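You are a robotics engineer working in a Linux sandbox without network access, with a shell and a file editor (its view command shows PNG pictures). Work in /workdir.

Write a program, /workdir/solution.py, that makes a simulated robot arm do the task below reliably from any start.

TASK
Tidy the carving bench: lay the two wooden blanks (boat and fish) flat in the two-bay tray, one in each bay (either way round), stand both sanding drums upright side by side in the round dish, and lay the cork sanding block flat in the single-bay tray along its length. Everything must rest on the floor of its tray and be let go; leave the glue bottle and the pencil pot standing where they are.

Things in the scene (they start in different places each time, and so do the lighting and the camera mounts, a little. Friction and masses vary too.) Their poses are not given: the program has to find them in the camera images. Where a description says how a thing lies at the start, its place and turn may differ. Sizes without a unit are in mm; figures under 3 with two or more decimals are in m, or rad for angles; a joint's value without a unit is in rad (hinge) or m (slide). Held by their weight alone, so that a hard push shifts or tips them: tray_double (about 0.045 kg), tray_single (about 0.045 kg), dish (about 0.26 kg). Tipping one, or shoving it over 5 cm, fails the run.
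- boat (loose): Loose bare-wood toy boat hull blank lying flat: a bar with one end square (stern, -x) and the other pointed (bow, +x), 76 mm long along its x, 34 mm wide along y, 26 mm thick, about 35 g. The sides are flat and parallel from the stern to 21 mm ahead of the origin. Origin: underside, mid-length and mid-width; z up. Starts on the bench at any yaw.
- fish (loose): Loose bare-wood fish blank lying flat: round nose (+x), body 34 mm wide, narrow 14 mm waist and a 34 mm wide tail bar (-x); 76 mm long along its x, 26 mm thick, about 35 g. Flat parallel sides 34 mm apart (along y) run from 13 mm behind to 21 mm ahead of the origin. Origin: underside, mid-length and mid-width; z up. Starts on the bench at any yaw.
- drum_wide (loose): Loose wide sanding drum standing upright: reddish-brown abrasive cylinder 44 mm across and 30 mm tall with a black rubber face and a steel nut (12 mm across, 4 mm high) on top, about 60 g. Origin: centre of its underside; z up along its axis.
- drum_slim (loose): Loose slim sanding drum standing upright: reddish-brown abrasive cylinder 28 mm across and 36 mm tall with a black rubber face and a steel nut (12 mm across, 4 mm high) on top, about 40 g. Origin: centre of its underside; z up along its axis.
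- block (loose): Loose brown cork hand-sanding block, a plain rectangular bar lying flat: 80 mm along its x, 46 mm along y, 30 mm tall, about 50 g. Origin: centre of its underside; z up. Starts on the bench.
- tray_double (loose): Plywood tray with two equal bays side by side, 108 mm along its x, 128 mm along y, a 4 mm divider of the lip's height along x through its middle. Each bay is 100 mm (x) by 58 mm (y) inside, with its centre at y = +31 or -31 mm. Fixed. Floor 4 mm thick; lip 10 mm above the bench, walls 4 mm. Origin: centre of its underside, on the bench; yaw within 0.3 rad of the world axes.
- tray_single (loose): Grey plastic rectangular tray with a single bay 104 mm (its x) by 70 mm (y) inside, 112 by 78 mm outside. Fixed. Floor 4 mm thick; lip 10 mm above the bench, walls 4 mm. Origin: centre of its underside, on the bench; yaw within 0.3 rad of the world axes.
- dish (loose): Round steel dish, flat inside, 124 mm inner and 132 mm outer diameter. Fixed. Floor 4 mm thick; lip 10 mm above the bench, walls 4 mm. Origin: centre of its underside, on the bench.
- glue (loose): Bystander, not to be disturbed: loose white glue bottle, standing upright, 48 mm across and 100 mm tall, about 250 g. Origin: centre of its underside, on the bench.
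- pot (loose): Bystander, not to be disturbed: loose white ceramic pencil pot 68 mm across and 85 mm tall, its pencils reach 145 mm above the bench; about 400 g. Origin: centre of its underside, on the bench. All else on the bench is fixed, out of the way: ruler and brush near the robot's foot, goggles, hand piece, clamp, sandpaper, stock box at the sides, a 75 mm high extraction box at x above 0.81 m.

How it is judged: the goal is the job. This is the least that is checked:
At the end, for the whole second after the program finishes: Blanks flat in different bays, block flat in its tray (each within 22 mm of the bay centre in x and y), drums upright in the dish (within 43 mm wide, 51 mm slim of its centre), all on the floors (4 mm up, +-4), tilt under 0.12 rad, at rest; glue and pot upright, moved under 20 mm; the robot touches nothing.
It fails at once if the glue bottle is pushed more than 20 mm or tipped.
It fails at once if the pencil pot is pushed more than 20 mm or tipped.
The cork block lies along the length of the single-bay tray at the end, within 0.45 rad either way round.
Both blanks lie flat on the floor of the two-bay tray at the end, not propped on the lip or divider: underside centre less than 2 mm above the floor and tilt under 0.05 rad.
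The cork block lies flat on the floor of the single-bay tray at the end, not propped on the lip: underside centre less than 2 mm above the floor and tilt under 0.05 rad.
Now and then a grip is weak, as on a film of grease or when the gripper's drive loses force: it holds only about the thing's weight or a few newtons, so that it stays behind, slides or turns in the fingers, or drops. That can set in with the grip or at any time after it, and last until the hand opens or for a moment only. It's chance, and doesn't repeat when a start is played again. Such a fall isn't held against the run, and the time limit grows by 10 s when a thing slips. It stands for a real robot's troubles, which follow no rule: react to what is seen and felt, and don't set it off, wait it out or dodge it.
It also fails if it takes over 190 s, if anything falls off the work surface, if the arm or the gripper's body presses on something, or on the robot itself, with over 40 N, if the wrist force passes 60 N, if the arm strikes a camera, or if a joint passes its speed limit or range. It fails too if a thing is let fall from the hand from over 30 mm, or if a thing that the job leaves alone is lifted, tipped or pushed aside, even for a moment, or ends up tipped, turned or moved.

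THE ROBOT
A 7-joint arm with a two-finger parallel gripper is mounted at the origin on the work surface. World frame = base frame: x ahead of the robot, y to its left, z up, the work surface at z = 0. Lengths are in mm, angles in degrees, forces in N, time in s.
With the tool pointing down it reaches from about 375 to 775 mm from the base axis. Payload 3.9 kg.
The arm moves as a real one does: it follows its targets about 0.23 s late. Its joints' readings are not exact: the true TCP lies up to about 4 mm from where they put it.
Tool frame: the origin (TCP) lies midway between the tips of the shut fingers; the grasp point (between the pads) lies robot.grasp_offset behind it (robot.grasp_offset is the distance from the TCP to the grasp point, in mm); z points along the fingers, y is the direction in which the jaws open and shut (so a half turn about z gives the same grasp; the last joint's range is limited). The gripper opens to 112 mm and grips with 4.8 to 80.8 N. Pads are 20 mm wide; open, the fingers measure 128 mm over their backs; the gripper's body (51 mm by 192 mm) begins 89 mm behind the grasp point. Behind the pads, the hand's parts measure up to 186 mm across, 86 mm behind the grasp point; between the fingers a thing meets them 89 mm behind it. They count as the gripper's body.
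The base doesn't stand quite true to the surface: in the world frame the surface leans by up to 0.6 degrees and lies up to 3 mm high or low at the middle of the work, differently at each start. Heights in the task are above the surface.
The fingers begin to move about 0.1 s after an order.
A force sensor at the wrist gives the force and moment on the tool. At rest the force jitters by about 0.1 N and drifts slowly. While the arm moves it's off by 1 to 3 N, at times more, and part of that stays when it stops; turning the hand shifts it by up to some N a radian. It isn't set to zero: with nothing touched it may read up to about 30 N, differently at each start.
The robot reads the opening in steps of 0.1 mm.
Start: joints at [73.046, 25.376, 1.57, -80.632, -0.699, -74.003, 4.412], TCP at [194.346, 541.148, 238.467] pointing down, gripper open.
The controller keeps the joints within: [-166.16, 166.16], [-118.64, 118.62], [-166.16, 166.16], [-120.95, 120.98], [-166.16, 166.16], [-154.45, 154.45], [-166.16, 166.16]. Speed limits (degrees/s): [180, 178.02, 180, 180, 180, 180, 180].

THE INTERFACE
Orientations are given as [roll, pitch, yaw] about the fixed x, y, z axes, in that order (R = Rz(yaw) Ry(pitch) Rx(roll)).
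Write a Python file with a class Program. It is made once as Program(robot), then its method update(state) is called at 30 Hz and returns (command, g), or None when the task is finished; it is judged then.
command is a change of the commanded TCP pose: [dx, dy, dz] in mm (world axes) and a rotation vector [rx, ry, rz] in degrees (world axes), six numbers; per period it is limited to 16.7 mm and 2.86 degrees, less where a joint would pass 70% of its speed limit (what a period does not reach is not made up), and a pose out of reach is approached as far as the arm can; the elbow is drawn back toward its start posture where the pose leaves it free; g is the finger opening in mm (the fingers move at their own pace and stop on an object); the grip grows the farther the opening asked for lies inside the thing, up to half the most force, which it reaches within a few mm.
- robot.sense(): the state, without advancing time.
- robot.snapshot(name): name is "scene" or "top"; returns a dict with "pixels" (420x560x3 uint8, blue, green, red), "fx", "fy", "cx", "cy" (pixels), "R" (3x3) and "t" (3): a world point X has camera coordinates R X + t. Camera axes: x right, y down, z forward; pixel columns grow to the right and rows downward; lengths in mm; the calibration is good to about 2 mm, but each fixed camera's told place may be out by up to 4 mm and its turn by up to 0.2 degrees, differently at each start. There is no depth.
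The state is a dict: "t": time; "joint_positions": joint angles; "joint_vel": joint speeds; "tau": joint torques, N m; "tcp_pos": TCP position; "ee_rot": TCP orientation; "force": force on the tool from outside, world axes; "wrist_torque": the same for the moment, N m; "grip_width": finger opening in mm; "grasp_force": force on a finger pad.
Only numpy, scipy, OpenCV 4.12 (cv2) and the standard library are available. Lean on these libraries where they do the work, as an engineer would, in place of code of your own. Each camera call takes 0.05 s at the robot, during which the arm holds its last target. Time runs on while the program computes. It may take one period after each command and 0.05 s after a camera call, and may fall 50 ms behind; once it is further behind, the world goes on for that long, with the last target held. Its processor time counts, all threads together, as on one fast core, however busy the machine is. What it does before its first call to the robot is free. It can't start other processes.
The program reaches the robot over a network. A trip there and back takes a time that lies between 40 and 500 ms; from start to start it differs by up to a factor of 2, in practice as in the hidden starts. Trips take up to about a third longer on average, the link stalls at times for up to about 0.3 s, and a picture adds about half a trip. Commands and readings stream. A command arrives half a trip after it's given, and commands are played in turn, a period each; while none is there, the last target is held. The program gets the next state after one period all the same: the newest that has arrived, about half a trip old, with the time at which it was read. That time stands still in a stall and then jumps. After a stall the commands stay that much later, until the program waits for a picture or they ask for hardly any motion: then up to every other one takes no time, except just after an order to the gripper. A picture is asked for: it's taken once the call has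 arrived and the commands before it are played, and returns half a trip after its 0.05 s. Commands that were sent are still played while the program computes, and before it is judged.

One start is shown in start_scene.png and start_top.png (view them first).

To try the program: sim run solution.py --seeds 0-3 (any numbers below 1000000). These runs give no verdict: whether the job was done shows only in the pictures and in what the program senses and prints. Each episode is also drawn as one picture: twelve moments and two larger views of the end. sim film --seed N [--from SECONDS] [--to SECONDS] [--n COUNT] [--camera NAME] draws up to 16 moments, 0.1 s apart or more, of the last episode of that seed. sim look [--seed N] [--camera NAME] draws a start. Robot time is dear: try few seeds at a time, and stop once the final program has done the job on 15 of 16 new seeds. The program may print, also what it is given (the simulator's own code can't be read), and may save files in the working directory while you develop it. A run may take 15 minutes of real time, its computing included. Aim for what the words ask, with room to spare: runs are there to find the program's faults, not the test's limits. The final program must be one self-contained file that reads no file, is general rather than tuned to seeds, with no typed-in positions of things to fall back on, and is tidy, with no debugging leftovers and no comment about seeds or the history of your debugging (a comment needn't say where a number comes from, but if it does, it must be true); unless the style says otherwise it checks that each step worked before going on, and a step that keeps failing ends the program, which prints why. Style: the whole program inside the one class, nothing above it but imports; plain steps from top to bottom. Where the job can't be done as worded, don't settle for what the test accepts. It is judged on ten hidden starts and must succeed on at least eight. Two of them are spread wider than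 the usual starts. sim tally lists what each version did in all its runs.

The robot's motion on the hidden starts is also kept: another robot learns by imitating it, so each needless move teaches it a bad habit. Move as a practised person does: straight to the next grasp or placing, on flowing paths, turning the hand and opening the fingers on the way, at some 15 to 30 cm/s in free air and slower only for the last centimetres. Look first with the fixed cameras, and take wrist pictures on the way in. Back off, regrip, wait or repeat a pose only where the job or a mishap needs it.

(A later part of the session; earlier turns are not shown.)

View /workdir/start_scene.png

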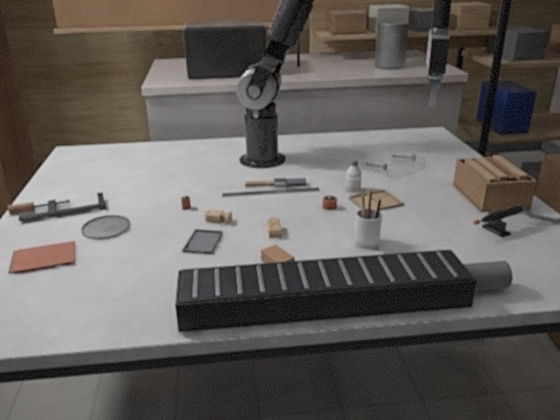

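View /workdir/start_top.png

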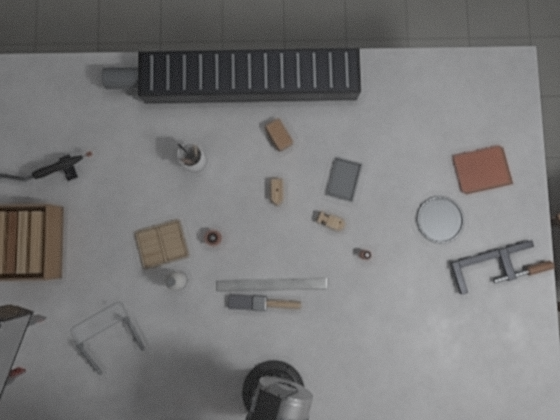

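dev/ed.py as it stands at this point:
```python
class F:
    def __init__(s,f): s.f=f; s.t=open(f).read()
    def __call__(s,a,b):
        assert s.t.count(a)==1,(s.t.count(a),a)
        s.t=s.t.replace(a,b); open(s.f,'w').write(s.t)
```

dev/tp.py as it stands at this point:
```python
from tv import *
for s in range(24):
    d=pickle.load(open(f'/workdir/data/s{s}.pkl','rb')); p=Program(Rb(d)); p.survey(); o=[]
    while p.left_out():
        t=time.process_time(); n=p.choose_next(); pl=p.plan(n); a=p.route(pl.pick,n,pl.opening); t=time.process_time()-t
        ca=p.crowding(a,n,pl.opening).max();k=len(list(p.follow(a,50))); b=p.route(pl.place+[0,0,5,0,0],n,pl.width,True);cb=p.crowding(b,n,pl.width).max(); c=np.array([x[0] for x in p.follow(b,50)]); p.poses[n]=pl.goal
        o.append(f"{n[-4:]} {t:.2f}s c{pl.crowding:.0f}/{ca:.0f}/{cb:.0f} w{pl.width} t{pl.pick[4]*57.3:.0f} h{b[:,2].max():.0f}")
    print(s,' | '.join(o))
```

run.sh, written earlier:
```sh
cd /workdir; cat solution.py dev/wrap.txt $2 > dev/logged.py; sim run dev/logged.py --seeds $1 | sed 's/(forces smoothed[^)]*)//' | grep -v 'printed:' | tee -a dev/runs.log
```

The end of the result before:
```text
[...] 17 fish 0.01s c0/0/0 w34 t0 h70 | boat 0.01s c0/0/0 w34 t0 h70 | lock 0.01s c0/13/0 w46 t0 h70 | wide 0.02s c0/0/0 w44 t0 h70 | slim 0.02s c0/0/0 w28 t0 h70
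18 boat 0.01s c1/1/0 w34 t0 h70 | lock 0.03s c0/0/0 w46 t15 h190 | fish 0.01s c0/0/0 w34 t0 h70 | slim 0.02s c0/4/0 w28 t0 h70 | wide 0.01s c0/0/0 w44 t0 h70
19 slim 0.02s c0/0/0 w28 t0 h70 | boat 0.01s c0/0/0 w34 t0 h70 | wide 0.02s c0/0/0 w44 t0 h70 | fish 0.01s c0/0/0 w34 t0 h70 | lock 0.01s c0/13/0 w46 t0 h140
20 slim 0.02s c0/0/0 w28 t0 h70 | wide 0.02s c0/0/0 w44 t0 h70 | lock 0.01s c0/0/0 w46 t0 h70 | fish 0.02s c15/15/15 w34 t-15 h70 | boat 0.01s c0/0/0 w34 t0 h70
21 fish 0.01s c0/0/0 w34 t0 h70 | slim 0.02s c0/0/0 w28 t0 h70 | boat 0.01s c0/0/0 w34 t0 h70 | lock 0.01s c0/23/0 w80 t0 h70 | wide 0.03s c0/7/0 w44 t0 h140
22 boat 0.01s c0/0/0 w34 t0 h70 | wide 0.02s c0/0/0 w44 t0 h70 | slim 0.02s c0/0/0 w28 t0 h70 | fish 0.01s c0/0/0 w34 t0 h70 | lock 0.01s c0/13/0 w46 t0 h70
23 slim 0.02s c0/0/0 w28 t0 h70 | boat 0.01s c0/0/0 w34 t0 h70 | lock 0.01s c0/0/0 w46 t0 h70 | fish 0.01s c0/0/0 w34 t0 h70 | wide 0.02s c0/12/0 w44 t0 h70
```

```bash
cd /workdir/dev; python3 - <<'E'
from ed import F
r=F('vision.txt')
r('''        local, half = np.abs((points - pos) @ rot), np.array(self.SIZE[name]) / 2
        x, y, z = np.moveaxis(local - half, -1, 0)
        if name in self.ROUND:
            x, y = np.hypot(local[..., 0], local[..., 1]) - half[0], -half[1]
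''','''        local, half = (points - pos) @ rot, np.array(self.SIZE[name]) / 2
        x, y, z = np.moveaxis(np.abs(local) - half, -1, 0)
        if name in self.ROUND:
            x, y = np.hypot(local[..., 0], local[..., 1]) - half[0], -half[1]
        if name == "glue":
            x += np.interp(local[..., 2] + half[2], (66, 88), (0, 12))  # it narrows to its cap
''')
r=F('job.txt')
r('''hold a thing across its middle: yaw, tilt, width held and a cost for each."""''','''hold a thing: yaw, tilt, shift from its middle, width held, and a cost."""''')
r('''        return [(np.arctan2(jaw[1], jaw[0]) + side, tilt, held, cost + 8 * abs(tilt))
                for jaw, held, cost in jaws if abs(jaw[2]) < 0.1
''','''        return [(np.arctan2(jaw[1], jaw[0]) + side, tilt, shift, held, cost + 8 * abs(tilt) + abs(shift) / 8)
                for jaw, held, cost in jaws if abs(jaw[2]) < 0.1
                for shift in ((0, -10, 10) if held < length and rot[2, 2] > 0.9 else (0,))
''')
r("for yaw, tilt, width, cost in sorted(self.grasps(name), key=lambda grasp: grasp[3])","for yaw, tilt, shift, width, cost in sorted(self.grasps(name), key=lambda grasp: grasp[-1])")
r('''            pick = np.r_[pos + depth * tool[:, 2], yaw, tilt]
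            places = np.c_[spots[usable] + depth * ends[:, :, 2], yaw''','''            tips = depth * tool[:, 2] + shift * self.turn(yaw)[:, 0]
            pick = np.r_[pos + tips, yaw, tilt]
            places = np.c_[spots[usable] + ends @ (tips @ tool), yaw''')
r('''                margin, weight = (20, 2) if other in self.BYSTANDERS else (3, 1) if other in self.TRAYS else (12, 1)
                cost[near] += weight * np.maximum(margin - self.distance(other, points[near]).min(axis=1), 0)
''','''                margin = 22 if other in self.BYSTANDERS else 3 if other in self.TRAYS else 13
                room = self.distance(other, points[near]).min(axis=1)
                cost[near] += np.maximum(margin - room, 0) ** 2 / 5
''')
r("best.crowding > 60","best.crowding > 110")
E
cd ..; cat dev/head.txt dev/job.txt dev/vision.txt > solution.py; python3 dev/tp.py | grep -E ' c[1-9]'; bash dev/run.sh 0-3
```

```text
4 lock 0.02s c0/0/0 w80 t0 h190 | fish 0.01s c0/34/0 w34 t0 h70 | slim 0.02s c0/0/0 w28 t0 h70 | wide 0.01s c0/0/0 w44 t0 h70 | boat 0.03s c19/19/19 w34 t-30 h140
7 fish 0.01s c0/0/0 w34 t0 h70 | boat 0.05s c14/1/14 w34 t15 h100 | lock 0.02s c0/53/0 w46 t0 h70 | wide 0.02s c0/0/0 w44 t0 h70 | slim 0.02s c0/0/0 w28 t0 h70
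11 slim 0.02s c0/0/0 w28 t0 h70 | fish 0.02s c1/0/0 w34 t45 h70 | boat 0.01s c0/0/0 w34 t0 h70 | lock 0.02s c0/113/0 w80 t0 h70 | wide 0.01s c0/13/0 w44 t0 h70
18 boat 0.01s c1/1/0 w34 t0 h70 | lock 0.03s c0/0/0 w46 t15 h190 | fish 0.01s c0/0/0 w34 t0 h70 | slim 0.02s c0/5/0 w28 t0 h70 | wide 0.01s c0/0/0 w44 t0 h70
seed 0: stopped at 45.34 s: the force at the wrist passed 60 N (45.34 s, 0.94 s of it while the program computed)
  peaks : {'wrist_N': 60.58, 'joint_speed': 0.42}
      miss [0.  6.7] match 0.83 off [-0.7 -4.8]
    boat: no floor was felt under it; looking for it again.
      search boat 42.5 (array([366.9, 655.2,  18.5]), array([0., 0., 1.]))
    42.5 plan boat cost 3.6 crowd 1.0 w 34 o 64 [366.9 655.2  15.5 -69.9   0. ] [512.7 397.6  18.    5.1  -0. ]
seed 1: ran (37.53 s, 1.02 s of it while the program computed)
  peaks : {'wrist_N': 47.2, 'joint_speed': 0.27}
      miss [-0.   4.1] match 0.79 off [ 0.8 -3. ]
    The bench is tidy.
    END r775089090 boat [ 2.1 34. ] -1d m0.86 | fish [  1.8 -27.3] -2d m0.83 | block [3.3 1.7] 1d m0.86 | drum_wide r21 m0.93 | drum_slim r28 m0.80
seed 2: ran (39.87 s, 1.03 s of it while the program computed)
  peaks : {'wrist_N': 56.04, 'joint_speed': 0.27}
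      miss [-1.2 -2.9] match 0.62 off [-0.1 -2.4]
    The bench is tidy.
    END r776262539 boat [ -1.7 -33.7] 4d m0.76 | fish [-2.  32.4] 3d m0.79 | block [-0.2  1.5] -0d m0.90 | drum_wide r21 m0.91 | drum_slim r34 m0.74
seed 3: ran (37.91 s, 1.32 s of it while the program computed)
  peaks : {'wrist_N': 43.75, 'joint_speed': 0.43}
    block: no floor was felt under it; looking for it again.
      search block 26.7 None
      search block 29.1 (array([545.6, 396.7,  14. ]), array([0., 0., 1.]))
    29.1 plan block cost 3.6 crowd 0.0 w 46 o 76 [539.6 404.7   9.  -53.    0. ] [630.7  71.2  13.5   9.6  -0. ]
    Stopped: the fingers do not open.
    END r778781588 boat [ -27.  -134.5] 40d m0.91 | fish [ -55.  -327.3] 69d m0.87 | block [-39.8 335.1] -63d m0.00 | drum_wide r24 m0.83 | drum_slim r31 m0.90
seed 0 drawn, picture: /workdir/pics/film_29_0.png
seed 1 drawn, picture: /workdir/pics/film_29_1.png
seed 2 drawn, picture: /workdir/pics/film_29_2.png
seed 3 drawn, picture: /workdir/pics/film_29_3.png
4 run
```

```bash
cd /workdir; cat > dev/lg.py <<'E'
import pickle,sys,numpy as np
np.set_printoptions(precision=1,suppress=True,linewidth=200,floatmode='fixed')
d=pickle.load(open(f'/workdir/data/{sys.argv[1]}.pkl','rb'));L=d['log']
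if len(sys.argv)==2:
    print(' '.join(f"{L[i][0]}@{L[i][1]['t']:.1f}" for i in range(len(L)) if L[i][0]!=L[i-1][0]))
else:
  for ph,s,tg,o in L[::int(sys.argv[4])]:
    if float(sys.argv[2])<=s['t']<=float(sys.argv[3]): print(ph,'%.2f z %.1f'%(s['t'],s['tcp_pos'][2]),tg[:3]-s['tcp_pos'],s['force'],'g %.0f %.1f %.1f'%(o,s['grip_width'],s['grasp_force']))
E
python3 dev/lg.py r776262539; python3 dev/lg.py r778781588;  python3 dev/lg.py r776262539 3.5 9.5 2; python3 dev/lg.py r778781588 18 24 4;  python3 dev/lg.py r778781588 31 37 6; python3 -c "import matplotlib"
```

View /workdir/pics/film_29_3.png

View /workdir/pics/film_29_0.png

```text
go@0.0 grip@4.0 carry@5.1 down@7.1 rel@8.2 go@8.6 grip@10.1 carry@11.4 down@14.7 rel@15.7 go@16.1 grip@17.8 carry@19.2 down@21.0 rel@21.9 go@22.3 grip@23.9 carry@25.3 down@26.8 rel@27.9 go@28.4 grip@30.0 carry@31.8 down@34.1 rel@35.4 back@36.0
go@0.0 grip@4.9 carry@6.0 down@8.1 rel@9.1 go@9.5 grip@11.7 carry@12.8 down@14.7 rel@15.7 go@16.3 grip@18.6 carry@20.0 down@22.1 rel@24.5 back@24.9 go@29.1 grip@32.1 rel@32.8
go 3.50 z 88.7 [ 42.9 -80.4 -32.2] [-0.5 -1.7 -7.1] g 64 64.0 0.0
go 3.57 z 84.3 [ 34.8 -66.4 -39.1] [-0.1 -0.9 -7.1] g 64 64.0 0.0
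go 3.62 z 81.0 [ 27.2 -53.4 -45.6] [-0.7 -3.8 -7.6] g 64 64.0 0.0
go 3.69 z 77.6 [ 19.1 -39.3 -49.6] [-0.2 -3.4 -6.4] g 64 64.0 0.0
go 3.76 z 73.8 [ 12.1 -27.1 -51.6] [-0.7 -2.2 -6.8] g 64 64.0 0.0
go 3.83 z 68.8 [  6.3 -17.8 -51.0] [ 0.1 -2.4 -6.3] g 64 64.0 0.0
go 3.87 z 64.6 [  3.7 -13.3 -50.1] [-0.1 -2.6 -5.7] g 64 64.0 0.0
go 3.94 z 55.1 [  0.7  -6.5 -42.5] [ 1.1 -1.5 -6.9] g 64 64.0 0.0
grip 4.03 z 43.6 [ -0.4  -1.8 -31.3] [ 0.8 -3.0 -8.4] g 64 64.0 0.0
grip 4.10 z 34.2 [ -0.2  -0.8 -22.0] [ 0.0 -2.7 -7.8] g 64 64.0 0.0
grip 4.17 z 27.4 [ -0.0  -0.6 -15.2] [-2.1 -1.6 -7.5] g 64 64.0 0.0
grip 4.22 z 22.7 [  0.1  -0.6 -10.5] [-0.4 -1.7 -7.6] g 64 64.0 0.0
grip 4.29 z 18.8 [ 0.1 -0.4 -6.6] [ 0.2 -1.7 -7.9] g 64 64.0 0.0
grip 4.35 z 16.6 [ 0.1 -0.3 -4.4] [-0.2 -2.0 -7.9] g 64 64.0 0.0
grip 4.42 z 15.0 [-0.0 -0.3 -2.8] [-0.1 -2.2 -7.3] g 64 64.0 0.0
grip 4.49 z 14.1 [-0.2 -0.3 -1.9] [-0.0 -1.5 -7.0] g 28 64.0 0.0
grip 4.57 z 13.7 [-0.3 -0.4 -1.5] [ 0.2 -1.7 -7.0] g 28 64.0 0.0
grip 4.62 z 13.5 [-0.3 -0.4 -1.3] [ 0.1 -1.9 -6.9] g 28 64.0 0.0
grip 4.67 z 13.3 [-0.3 -0.4 -1.1] [ 0.1 -1.9 -6.8] g 28 64.0 0.0
grip 4.73 z 13.2 [-0.3 -0.4 -1.0] [ 0.3 -1.8 -6.8] g 28 64.0 0.0
grip 4.73 z 13.2 [-0.3 -0.4 -1.0] [ 0.3 -1.8 -6.8] g 28 64.0 0.0
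grip 4.88 z 13.0 [-0.2 -0.4 -0.8] [ 0.3 -1.9 -6.9] g 28 50.5 0.0
grip 4.96 z 13.0 [-0.2 -0.3 -0.7] [ 0.1 -1.9 -7.2] g 28 41.3 0.0
grip 5.03 z 12.9 [-0.2 -0.3 -0.7] [ 0.1 -2.0 -7.0] g 28 33.7 40.4
carry 5.10 z 12.9 [-0.2 -0.3  0.3] [ 0.2 -1.8 -6.2] g 28 33.6 40.4
carry 5.17 z 12.9 [-0.2 -0.3  2.9] [ 0.1 -1.8 -6.2] g 28 33.6 40.4
carry 5.23 z 12.9 [-0.2 -0.3  9.0] [ 0.2 -1.7 -6.1] g 28 33.6 40.4
carry 5.30 z 12.9 [-0.2 -0.2 18.4] [ 0.1 -1.6 -6.2] g 28 33.6 40.4
carry 5.37 z 12.9 [-0.1  0.6 30.8] [ 0.1 -1.6 -6.2] g 28 33.6 40.4
carry 5.43 z 12.9 [ 0.5  4.0 43.2] [ 0.2 -1.6 -6.1] g 28 33.6 40.4
carry 5.49 z 12.9 [ 1.7 11.3 51.0] [ 0.2 -1.6 -6.1] g 28 33.6 40.4
carry 5.53 z 12.9 [ 3.8 23.6 55.1] [ 0.7 -1.5 -6.8] g 28 33.6 40.4
carry 5.62 z 14.5 [ 9.8 40.3 55.1] [-0.2 -2.0 -8.5] g 28 33.6 40.4
carry 5.69 z 21.3 [14.2 58.4 48.7] [-0.2 -2.1 -9.4] g 28 33.6 40.4
carry 5.77 z 32.5 [15.2 75.3 37.5] [ 0.1 -3.5 -6.8] g 28 33.6 40.4
carry 5.83 z 42.7 [16.7 90.2 27.3] [-0.0 -2.3 -7.3] g 28 33.6 40.4
carry 5.89 z 50.4 [ 18.3 103.3  19.6] [ 0.3 -4.4 -7.1] g 28 33.6 40.4
carry 5.93 z 54.9 [ 20.1 116.2  15.1] [-1.2 -4.9 -8.3] g 28 33.6 40.4
carry 6.02 z 62.1 [ 20.1 120.2   7.9] [-0.7 -2.6 -8.0] g 28 33.6 40.4
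carry 6.10 z 68.1 [ 18.9 119.8   1.9] [-1.1 -2.2 -7.8] g 28 33.6 40.4
carry 6.13 z 69.5 [ 20.2 129.8   0.5] [-0.7 -2.8 -7.4] g 28 33.6 40.4
carry 6.23 z 71.7 [ 18.3 124.3  -1.7] [-0.5 -2.5 -7.7] g 28 33.6 40.4
carry 6.30 z 72.5 [ 17.7 126.4  -2.5] [ 0.9 -2.6 -8.0] g 28 33.6 40.4
carry 6.37 z 73.0 [ 17.2 127.6  -3.0] [-0.5 -0.2 -7.9] g 28 33.6 40.4
carry 6.39 z 73.1 [ 18.9 138.8  -3.3] [-0.8 -1.9 -9.7] g 28 33.6 40.4
carry 6.50 z 73.3 [ 16.7 125.1  -4.4] [-0.1 -2.9 -7.3] g 28 33.6 40.4
carry 6.57 z 73.4 [ 15.8 119.3  -6.8] [ 1.2 -2.0 -8.7] g 28 33.6 40.4
carry 6.63 z 73.5 [ 13.9 109.2 -11.9] [-1.7 -3.6 -8.1] g 28 33.6 40.4
carry 6.70 z 73.6 [ 11.3  94.0 -20.9] [ 0.5 -1.1 -9.3] g 28 33.6 40.4
carry 6.72 z 73.7 [ 10.2  87.4 -29.8] [ 1.1 -0.5 -8.7] g 28 33.6 40.4
carry 6.82 z 73.5 [  6.1  63.2 -36.6] [ 2.4 -1.1 -6.6] g 28 33.6 40.4
carry 6.89 z 72.8 [  3.1  44.8 -41.0] [ 0.1 -1.9 -5.9] g 28 33.6 40.4
carry 6.96 z 70.9 [  1.0  30.7 -43.2] [ 0.1 -1.1 -6.9] g 28 33.6 40.4
carry 7.02 z 67.8 [ -0.4  21.0 -43.1] [ 0.5 -1.1 -7.3] g 28 33.6 40.4
carry 7.08 z 63.1 [ -1.1  14.3 -39.8] [ 0.2 -1.0 -7.8] g 28 33.6 40.4
down 7.17 z 53.6 [ -0.2   9.3 -31.0] [ 0.3 -2.0 -7.3] g 28 33.6 40.4
down 7.23 z 46.4 [  0.1   5.8 -24.4] [-0.6 -2.0 -7.4] g 28 33.6 40.4
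down 7.28 z 41.5 [  0.6   3.5 -20.2] [-0.7 -2.7 -7.0] g 28 33.6 40.4
down 7.37 z 35.2 [  1.1  -0.2 -14.5] [-0.8 -1.5 -8.0] g 28 33.6 40.4
down 7.42 z 32.4 [  1.1  -2.1 -12.4] [-0.4 -2.3 -8.2] g 28 33.6 40.4
down 7.45 z 30.9 [  0.9  -3.0 -11.6] [-0.5 -2.1 -8.0] g 28 33.6 40.4
down 7.57 z 27.1 [ 0.1 -3.2 -8.5] [-0.5 -2.1 -7.5] g 28 33.6 40.4
down 7.60 z 26.2 [ 0.0 -2.7 -8.2] [-0.3 -2.3 -7.5] g 28 33.6 40.4
down 7.67 z 24.5 [-0.2 -1.8 -7.2] [-0.2 -2.5 -7.9] g 28 33.6 40.4
down 7.77 z 23.0 [-0.3 -1.2 -6.3] [-0.8 -2.0 -8.1] g 28 33.6 40.4
down 7.83 z 22.1 [-0.4 -0.9 -6.1] [-0.8 -2.3 -7.8] g 28 33.6 40.4
down 7.88 z 21.3 [-0.4 -0.7 -6.0] [-0.7 -2.5 -7.8] g 28 33.6 40.4
down 7.94 z 20.6 [-0.4 -0.6 -5.9] [-0.6 -2.3 -7.9] g 28 33.6 40.4
down 8.03 z 19.5 [-0.3 -0.4 -5.5] [-0.4 -2.1 -7.6] g 28 33.6 40.4
down 8.10 z 18.8 [-0.3 -0.4 -5.4] [-0.1 -2.2 -7.0] g 28 33.6 40.4
down 8.17 z 18.3 [-0.3 -0.3  0.0] [-3.5 -3.7  8.1] g 28 33.7 40.4
rel 8.22 z 18.3 [-0.5 -0.4  0.1] [-5.6 -4.4 18.3] g 46 33.7 40.4
rel 8.29 z 18.2 [-0.8 -0.5  0.1] [-8.2 -5.1 30.7] g 46 33.7 40.4
rel 8.37 z 18.1 [-1.0 -0.6  0.2] [-11.2  -6.6  45.0] g 46 33.7 40.4
rel 8.43 z 18.0 [-1.1 -0.7  0.4] [-12.8  -7.7  48.1] g 46 33.7 40.4
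rel 8.50 z 18.0 [-1.4 -0.8  0.3] [-8.9 -5.3 37.7] g 46 33.7 40.4
go 8.57 z 16.3 [-0.9 -0.7  2.9] [ 0.3 -1.9 -5.7] g 46 37.2 0.0
go 8.62 z 15.2 [ 0.2 -0.0  6.8] [-0.2 -2.2 -6.9] g 46 42.7 0.0
go 8.70 z 14.6 [ 0.4  0.3 13.5] [-0.3 -2.5 -7.7] g 46 45.3 0.0
go 8.76 z 14.3 [ 0.3  0.3 23.1] [-0.2 -2.3 -7.8] g 46 45.9 0.0
go 8.82 z 14.3 [-0.2 -0.4 35.4] [-0.2 -2.6 -7.8] g 46 46.0 0.0
go 8.88 z 15.1 [-2.2 -3.6 45.5] [-0.4 -2.3 -7.7] g 58 46.0 0.0
go 8.97 z 17.3 [ -7.0 -10.9  49.5] [-0.1 -1.8 -8.3] g 58 46.0 0.0
go 9.03 z 19.8 [-13.4 -21.4  49.8] [-0.8 -2.6 -8.0] g 58 46.0 0.0
go 9.10 z 24.6 [-20.9 -34.0  45.4] [-0.5 -2.2 -7.9] g 58 46.0 0.0
go 9.17 z 31.1 [-29.1 -47.9  38.9] [-0.3 -3.8 -9.2] g 58 46.0 0.0
go 9.18 z 33.2 [-38.4 -62.9  36.8] [ 0.2 -2.2 -9.4] g 58 46.0 0.0
go 9.30 z 50.7 [-47.8 -77.4  19.3] [ 1.0 -2.0 -7.0] g 58 52.8 0.0
go 9.36 z 58.7 [-55.6 -90.6  11.2] [ 1.2 -0.1 -5.3] g 58 56.5 0.0
go 9.41 z 63.2 [-58.9 -97.6   5.7] [ 0.1  0.8 -6.1] g 58 57.5 0.0
go 9.48 z 67.3 [-57.4 -93.4  -1.7] [-0.3 -1.2 -7.9] g 58 57.9 0.0
go 18.06 z 72.4 [-10.2  90.0 -12.8] [ 2.3 -0.2 -0.2] g 76 76.0 0.0
go 18.19 z 72.4 [ -8.3  71.7 -33.5] [ 4.2 -2.6 -0.0] g 76 76.0 0.0
go 18.33 z 72.1 [ -6.0  49.0 -48.9] [2.2 1.5 1.7] g 76 76.0 0.0
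go 18.48 z 70.2 [ -3.8  26.7 -56.3] [2.4 0.8 1.1] g 76 76.0 0.0
go 18.58 z 67.6 [ -3.2  14.9 -58.1] [ 2.5  0.3 -0.1] g 76 76.0 0.0
grip 19.22 z 12.7 [-0.5 -1.5 -3.3] [ 2.1 -0.7 -0.0] g 76 76.0 0.0
grip 19.34 z 11.3 [-0.4 -0.7 -1.8] [ 2.2 -0.7  0.5] g 40 76.0 0.0
grip 19.47 z 10.4 [-0.2 -0.4 -0.9] [ 2.3 -0.5  0.4] g 40 76.0 0.0
grip 19.57 z 9.2 [ 0.3 -0.4  0.3] [ 2.6 -0.5  0.5] g 40 76.0 0.0
grip 19.72 z 7.4 [ 1.1 -0.4  2.1] [ 2.5 -0.3  0.3] g 40 63.4 0.0
grip 19.86 z 6.8 [ 1.5 -0.3  2.7] [ 2.5 -0.5  0.3] g 40 46.1 4.8
carry 20.02 z 8.7 [ 0.5 -0.3  2.8] [2.2 0.0 0.1] g 40 45.5 40.3
carry 20.15 z 9.6 [ 0.1 -0.3 13.9] [ 2.0 -0.5 -0.4] g 40 45.8 14.1
carry 20.28 z 10.1 [ 0.7  1.4 37.8] [ 2.0 -0.4 -0.5] g 40 45.8 13.8
carry 20.41 z 12.4 [ 3.9 12.4 52.2] [ 2.0 -0.7 -1.1] g 40 45.8 13.8
carry 20.52 z 19.9 [13.3 30.9 49.4] [ 2.7 -0.6 -0.4] g 40 45.8 13.8
carry 20.68 z 41.8 [22.4 51.1 28.2] [ 1.0 -1.9 -0.2] g 40 45.8 13.8
carry 20.81 z 58.0 [26.4 66.8 12.0] [ 2.1 -1.2  0.2] g 40 45.8 13.8
carry 20.94 z 66.5 [29.5 76.1  3.5] [ 3.2 -0.7  1.5] g 40 45.8 13.8
carry 21.07 z 69.7 [30.6 79.1  0.3] [ 1.6 -0.2 -0.4] g 40 45.8 13.8
carry 21.19 z 70.8 [31.9 82.7 -0.8] [ 3.5  0.3 -0.3] g 40 45.8 13.8
carry 21.34 z 73.5 [29.6 79.2 -4.7] [ 1.4  0.3 -1.9] g 40 45.8 13.8
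carry 21.48 z 76.8 [ 25.2  71.5 -12.8] [3.5 1.3 1.3] g 40 45.8 13.8
carry 21.62 z 77.4 [ 17.3  53.0 -30.2] [ 2.3 -0.4 -0.4] g 40 45.8 13.8
carry 21.73 z 76.6 [ 10.2  35.5 -44.9] [ 3.2 -0.3  2.1] g 40 45.8 13.8
carry 21.86 z 72.7 [  3.1  18.3 -50.1] [4.2 0.4 0.5] g 40 45.8 13.8
carry 21.99 z 61.2 [  1.0   9.1 -42.7] [ 2.1  0.7 -1.2] g 40 45.8 13.8
down 22.13 z 44.0 [ -1.9   2.0 -26.9] [ 2.7 -1.3 -0.6] g 40 45.8 13.8
down 22.27 z 31.0 [ -2.6  -1.6 -15.2] [ 2.0  0.5 -0.2] g 40 45.8 13.8
down 22.40 z 23.3 [-1.4  0.1 -8.8] [ 1.7  0.1 -0.7] g 40 45.8 13.8
down 22.55 z 19.6 [-1.0  0.1 -6.4] [ 2.7 -0.5  0.0] g 40 45.8 13.8
down 22.65 z 18.0 [-0.7 -0.1 -6.2] [ 2.7 -0.4  0.4] g 40 45.8 13.8
down 22.82 z 15.7 [-0.2 -0.2 -5.2] [ 2.6 -0.3 -0.1] g 40 45.8 13.8
down 22.94 z 14.2 [ 0.2 -0.2 -5.0] [ 2.9 -0.2  0.4] g 40 45.8 13.8
down 23.07 z 12.6 [ 0.6 -0.2 -4.7] [ 2.9  0.2 -0.4] g 40 45.8 13.8
down 23.21 z 11.2 [ 0.8 -0.1 -4.7] [3.1 0.1 1.6] g 40 45.8 13.8
down 23.35 z 9.6 [ 1.1 -0.1 -4.4] [ 3.4 -0.4  1.4] g 40 45.9 13.8
down 23.47 z 8.2 [ 1.4 -0.0 -3.7] [ 2.6 -0.1  0.8] g 40 45.9 13.8
down 23.61 z 7.1 [ 0.8 -0.1 -2.6] [ 2.4 -0.3  1.1] g 40 45.9 13.8
down 23.75 z 6.0 [ 0.3 -0.2 -1.5] [ 2.5 -0.1  1.2] g 40 45.9 13.8
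down 23.87 z 5.4 [ 0.1 -0.3 -0.9] [2.3 0.0 1.5] g 40 45.9 13.8
down 23.98 z 5.2 [ 0.0 -0.3 -0.7] [ 2.0 -0.3  1.4] g 40 45.9 13.8
go 31.15 z 80.9 [ -7.6   6.9 -10.9] [ 2.6 -0.7 -0.1] g 76 56.0 40.3
go 31.33 z 72.6 [-6.7  8.1 -4.3] [ 4.1 -0.4 -1.4] g 76 56.0 40.3
go 31.54 z 68.4 [ -3.3   8.2 -10.7] [ 2.6 -0.0 -0.8] g 76 56.0 40.3
go 31.75 z 66.5 [ -0.4   5.0 -37.7] [ 3.0 -1.6 -1.1] g 76 56.0 40.3
go 31.93 z 60.1 [  0.1   1.8 -47.0] [ 2.2 -0.4 -1.4] g 76 56.0 40.3
grip 32.16 z 35.8 [ -0.9   0.8 -26.8] [ 2.6 -1.0 -0.5] g 76 56.0 40.3
grip 32.35 z 18.1 [ 2.1 -2.7 -9.1] [ 2.1 -0.7 -1.1] g 76 56.0 40.3
grip 32.56 z 12.2 [ 0.6 -1.7 -3.2] [-0.3  1.1 11.0] g 76 56.0 40.6
grip 32.76 z 10.7 [ 0.5 -1.9 -1.6] [-2.4  2.2 26.5] g 76 56.0 41.1
rel 32.96 z 9.9 [ 0.2 -1.8 -0.9] [-3.2  1.9 35.2] g 68 55.8 41.4
rel 33.14 z 9.9 [ 0.2 -1.8 -0.9] [-3.4  1.7 35.3] g 68 55.8 41.4
rel 33.35 z 9.9 [ 0.2 -1.8 -0.9] [-3.3  1.7 35.3] g 68 55.8 41.4
rel 33.52 z 9.9 [ 0.2 -1.9 -0.9] [-3.3  1.7 35.4] g 68 55.8 41.4
rel 33.75 z 9.9 [ 0.2 -1.9 -0.9] [-3.4  1.6 35.4] g 68 55.8 41.4
rel 33.96 z 9.9 [ 0.2 -1.9 -0.9] [-3.4  1.7 35.4] g 68 55.8 41.4
rel 34.14 z 9.9 [ 0.2 -1.9 -0.9] [-3.3  1.7 35.3] g 68 55.8 41.4
rel 34.34 z 9.9 [ 0.2 -1.9 -0.9] [-3.4  1.8 35.4] g 68 55.8 41.4
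rel 34.55 z 9.9 [ 0.2 -1.9 -0.9] [-3.2  1.7 35.5] g 68 55.8 41.4
rel 34.76 z 9.9 [ 0.2 -1.9 -0.9] [-3.2  1.7 35.4] g 68 55.8 41.4
rel 34.94 z 9.9 [ 0.2 -1.9 -0.9] [-3.3  1.7 35.5] g 68 55.8 41.4
rel 35.16 z 9.9 [ 0.2 -2.0 -0.9] [-3.5  1.7 35.5] g 68 55.8 41.4
rel 35.36 z 9.9 [ 0.2 -2.0 -0.9] [-3.5  1.7 35.5] g 68 55.8 41.4
rel 35.56 z 9.9 [ 0.2 -2.0 -0.9] [-3.4  1.6 35.6] g 68 55.8 41.4
rel 35.75 z 9.9 [ 0.2 -2.0 -0.9] [-3.2  1.5 35.4] g 68 55.8 41.4
Traceback (most recent call last):
  File "<string>", line 1, in <module>
    import matplotlib
ModuleNotFoundError: No module named 'matplotlib'
```

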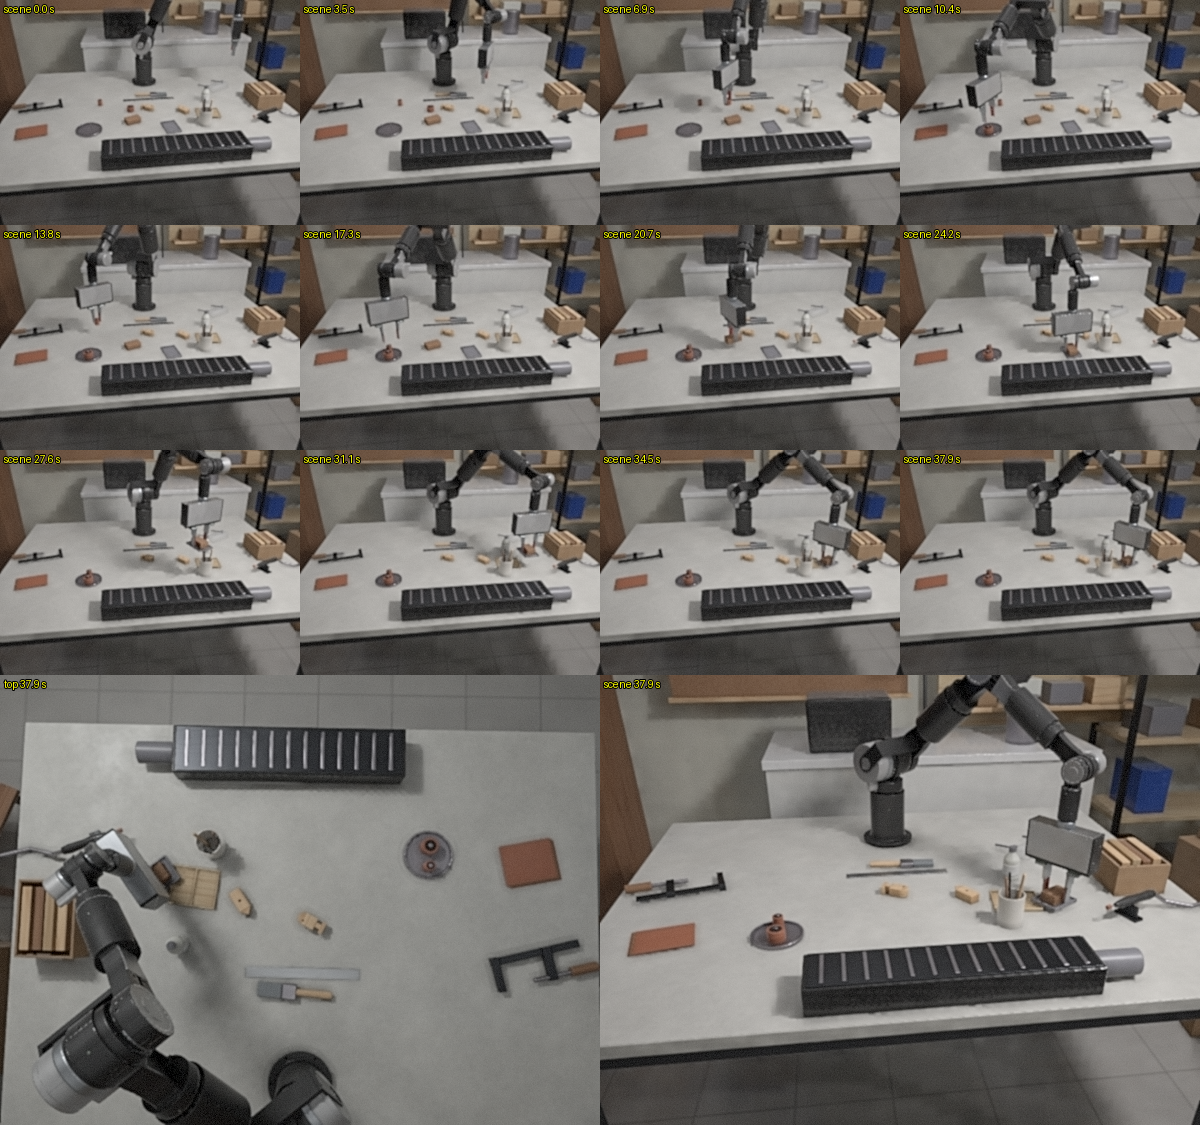

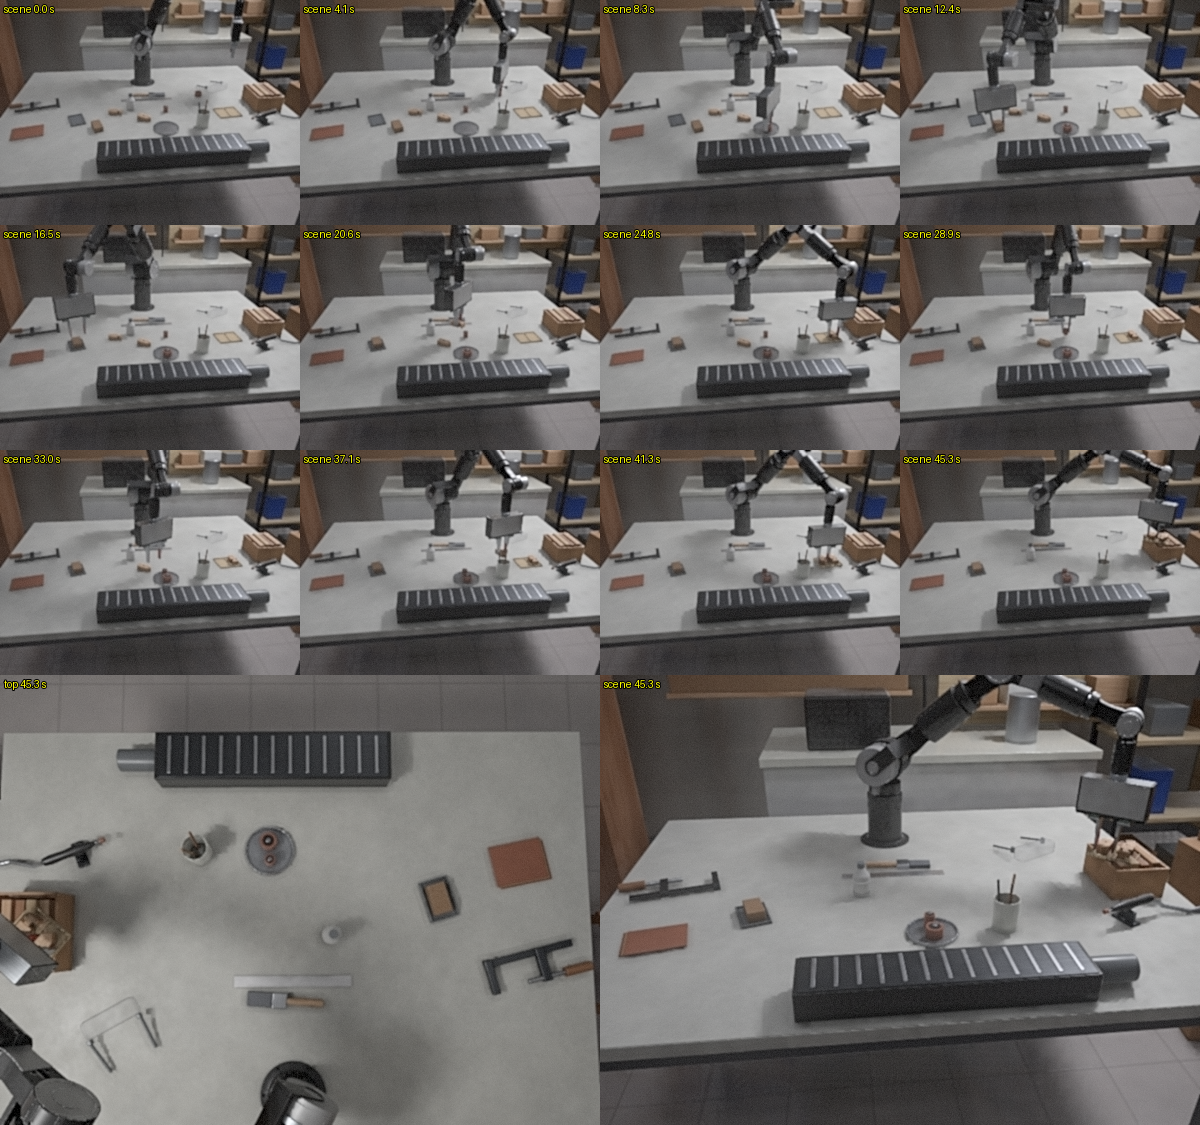

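```bash
cd /workdir; cat > dev/td.py <<'E'
import pickle,sys,numpy as np,itertools
for f in sys.argv[1:]:
    d=pickle.load(open(f'/workdir/data/{f}.pkl','rb'));G=[(k,list(g)) for k,g in itertools.groupby(d['log'],lambda e:e[0])]
    b=lambda p:d['plane']@[1,p[0]-550,p[1]]
    for i,(k,g) in enumerate(G):
        if k=='down':
            c=G[i-1][1]; pk=c[0][1]['tcp_pos']; e=G[i+1][1][0][1]['tcp_pos']; F=np.array([x[1]['force'][2] for x in g+G[i+1][1]]); F-=np.median(F[:12])
            gf=[x[1]['grasp_force'] for x in c+g]
            print(f,'pick z err %.1f contact vs pick %.1f  dur %.1f Fmax %.0f Fpick %.0f grip %.1f-%.1f w %.1f'%(pk[2]-G[i-2][1][-1][2][2],e[2]-b(e)-4-pk[2]+b(pk),len(g)/30,F.max(),np.ptp([x[1]['force'][2] for x in G[i-2][1]]),min(gf),max(gf),g[0][1]['grip_width']),pk[:2].round(),e[:2].round())
E
python3 dev/td.py r775089090 r776262539 r778781588
```

```text
r775089090 pick z err -1.4 contact vs pick -2.0  dur 1.4 Fmax 22 Fpick 3 grip 40.3-40.3 w 33.7 [418. 380.] [551. 451.]
r775089090 pick z err 0.6 contact vs pick -0.9  dur 1.1 Fmax 20 Fpick 4 grip 40.4-40.4 w 33.7 [497. 261.] [569. 393.]
r775089090 pick z err 0.6 contact vs pick 0.7  dur 0.9 Fmax 48 Fpick 3 grip 40.4-40.4 w 45.3 [ 600. -204.] [ 498. -383.]
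r775089090 pick z err 0.7 contact vs pick -1.6  dur 1.2 Fmax 31 Fpick 2 grip 40.4-40.4 w 27.3 [ 396. -365.] [598.  92.]
r775089090 pick z err 0.8 contact vs pick -0.0  dur 0.9 Fmax 29 Fpick 1 grip 40.4-40.4 w 43.3 [ 567. -105.] [547.  91.]
r776262539 pick z err 0.7 contact vs pick -0.7  dur 1.1 Fmax 56 Fpick 3 grip 40.4-40.4 w 33.6 [415. 161.] [462. 452.]
r776262539 pick z err 0.1 contact vs pick 0.9  dur 1.0 Fmax 31 Fpick 8 grip 40.4-40.4 w 27.3 [387. 330.] [ 552. -275.]
r776262539 pick z err 0.7 contact vs pick -0.1  dur 1.0 Fmax 27 Fpick 2 grip 40.4-40.4 w 43.2 [536. -76.] [ 500. -277.]
r776262539 pick z err 0.5 contact vs pick -0.1  dur 1.1 Fmax 26 Fpick 2 grip 40.4-40.4 w 45.3 [ 664. -258.] [ 649. -128.]
r776262539 pick z err -0.1 contact vs pick -0.9  dur 1.3 Fmax 44 Fpick 4 grip 40.4-40.4 w 33.7 [568.  29.] [472. 387.]
r778781588 pick z err 0.7 contact vs pick -0.2  dur 1.0 Fmax 42 Fpick 2 grip 40.4-40.4 w 43.2 [ 434. -118.] [ 640. -335.]
r778781588 pick z err 0.7 contact vs pick 0.9  dur 1.0 Fmax 44 Fpick 2 grip 40.4-40.4 w 27.3 [ 339. -290.] [ 588. -334.]
r778781588 pick z err -1.2 contact vs pick -7.2  dur 2.5 Fmax 2 Fpick 1 grip 13.8-40.3 w 45.8 [ 563. -114.] [639.  73.]
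```

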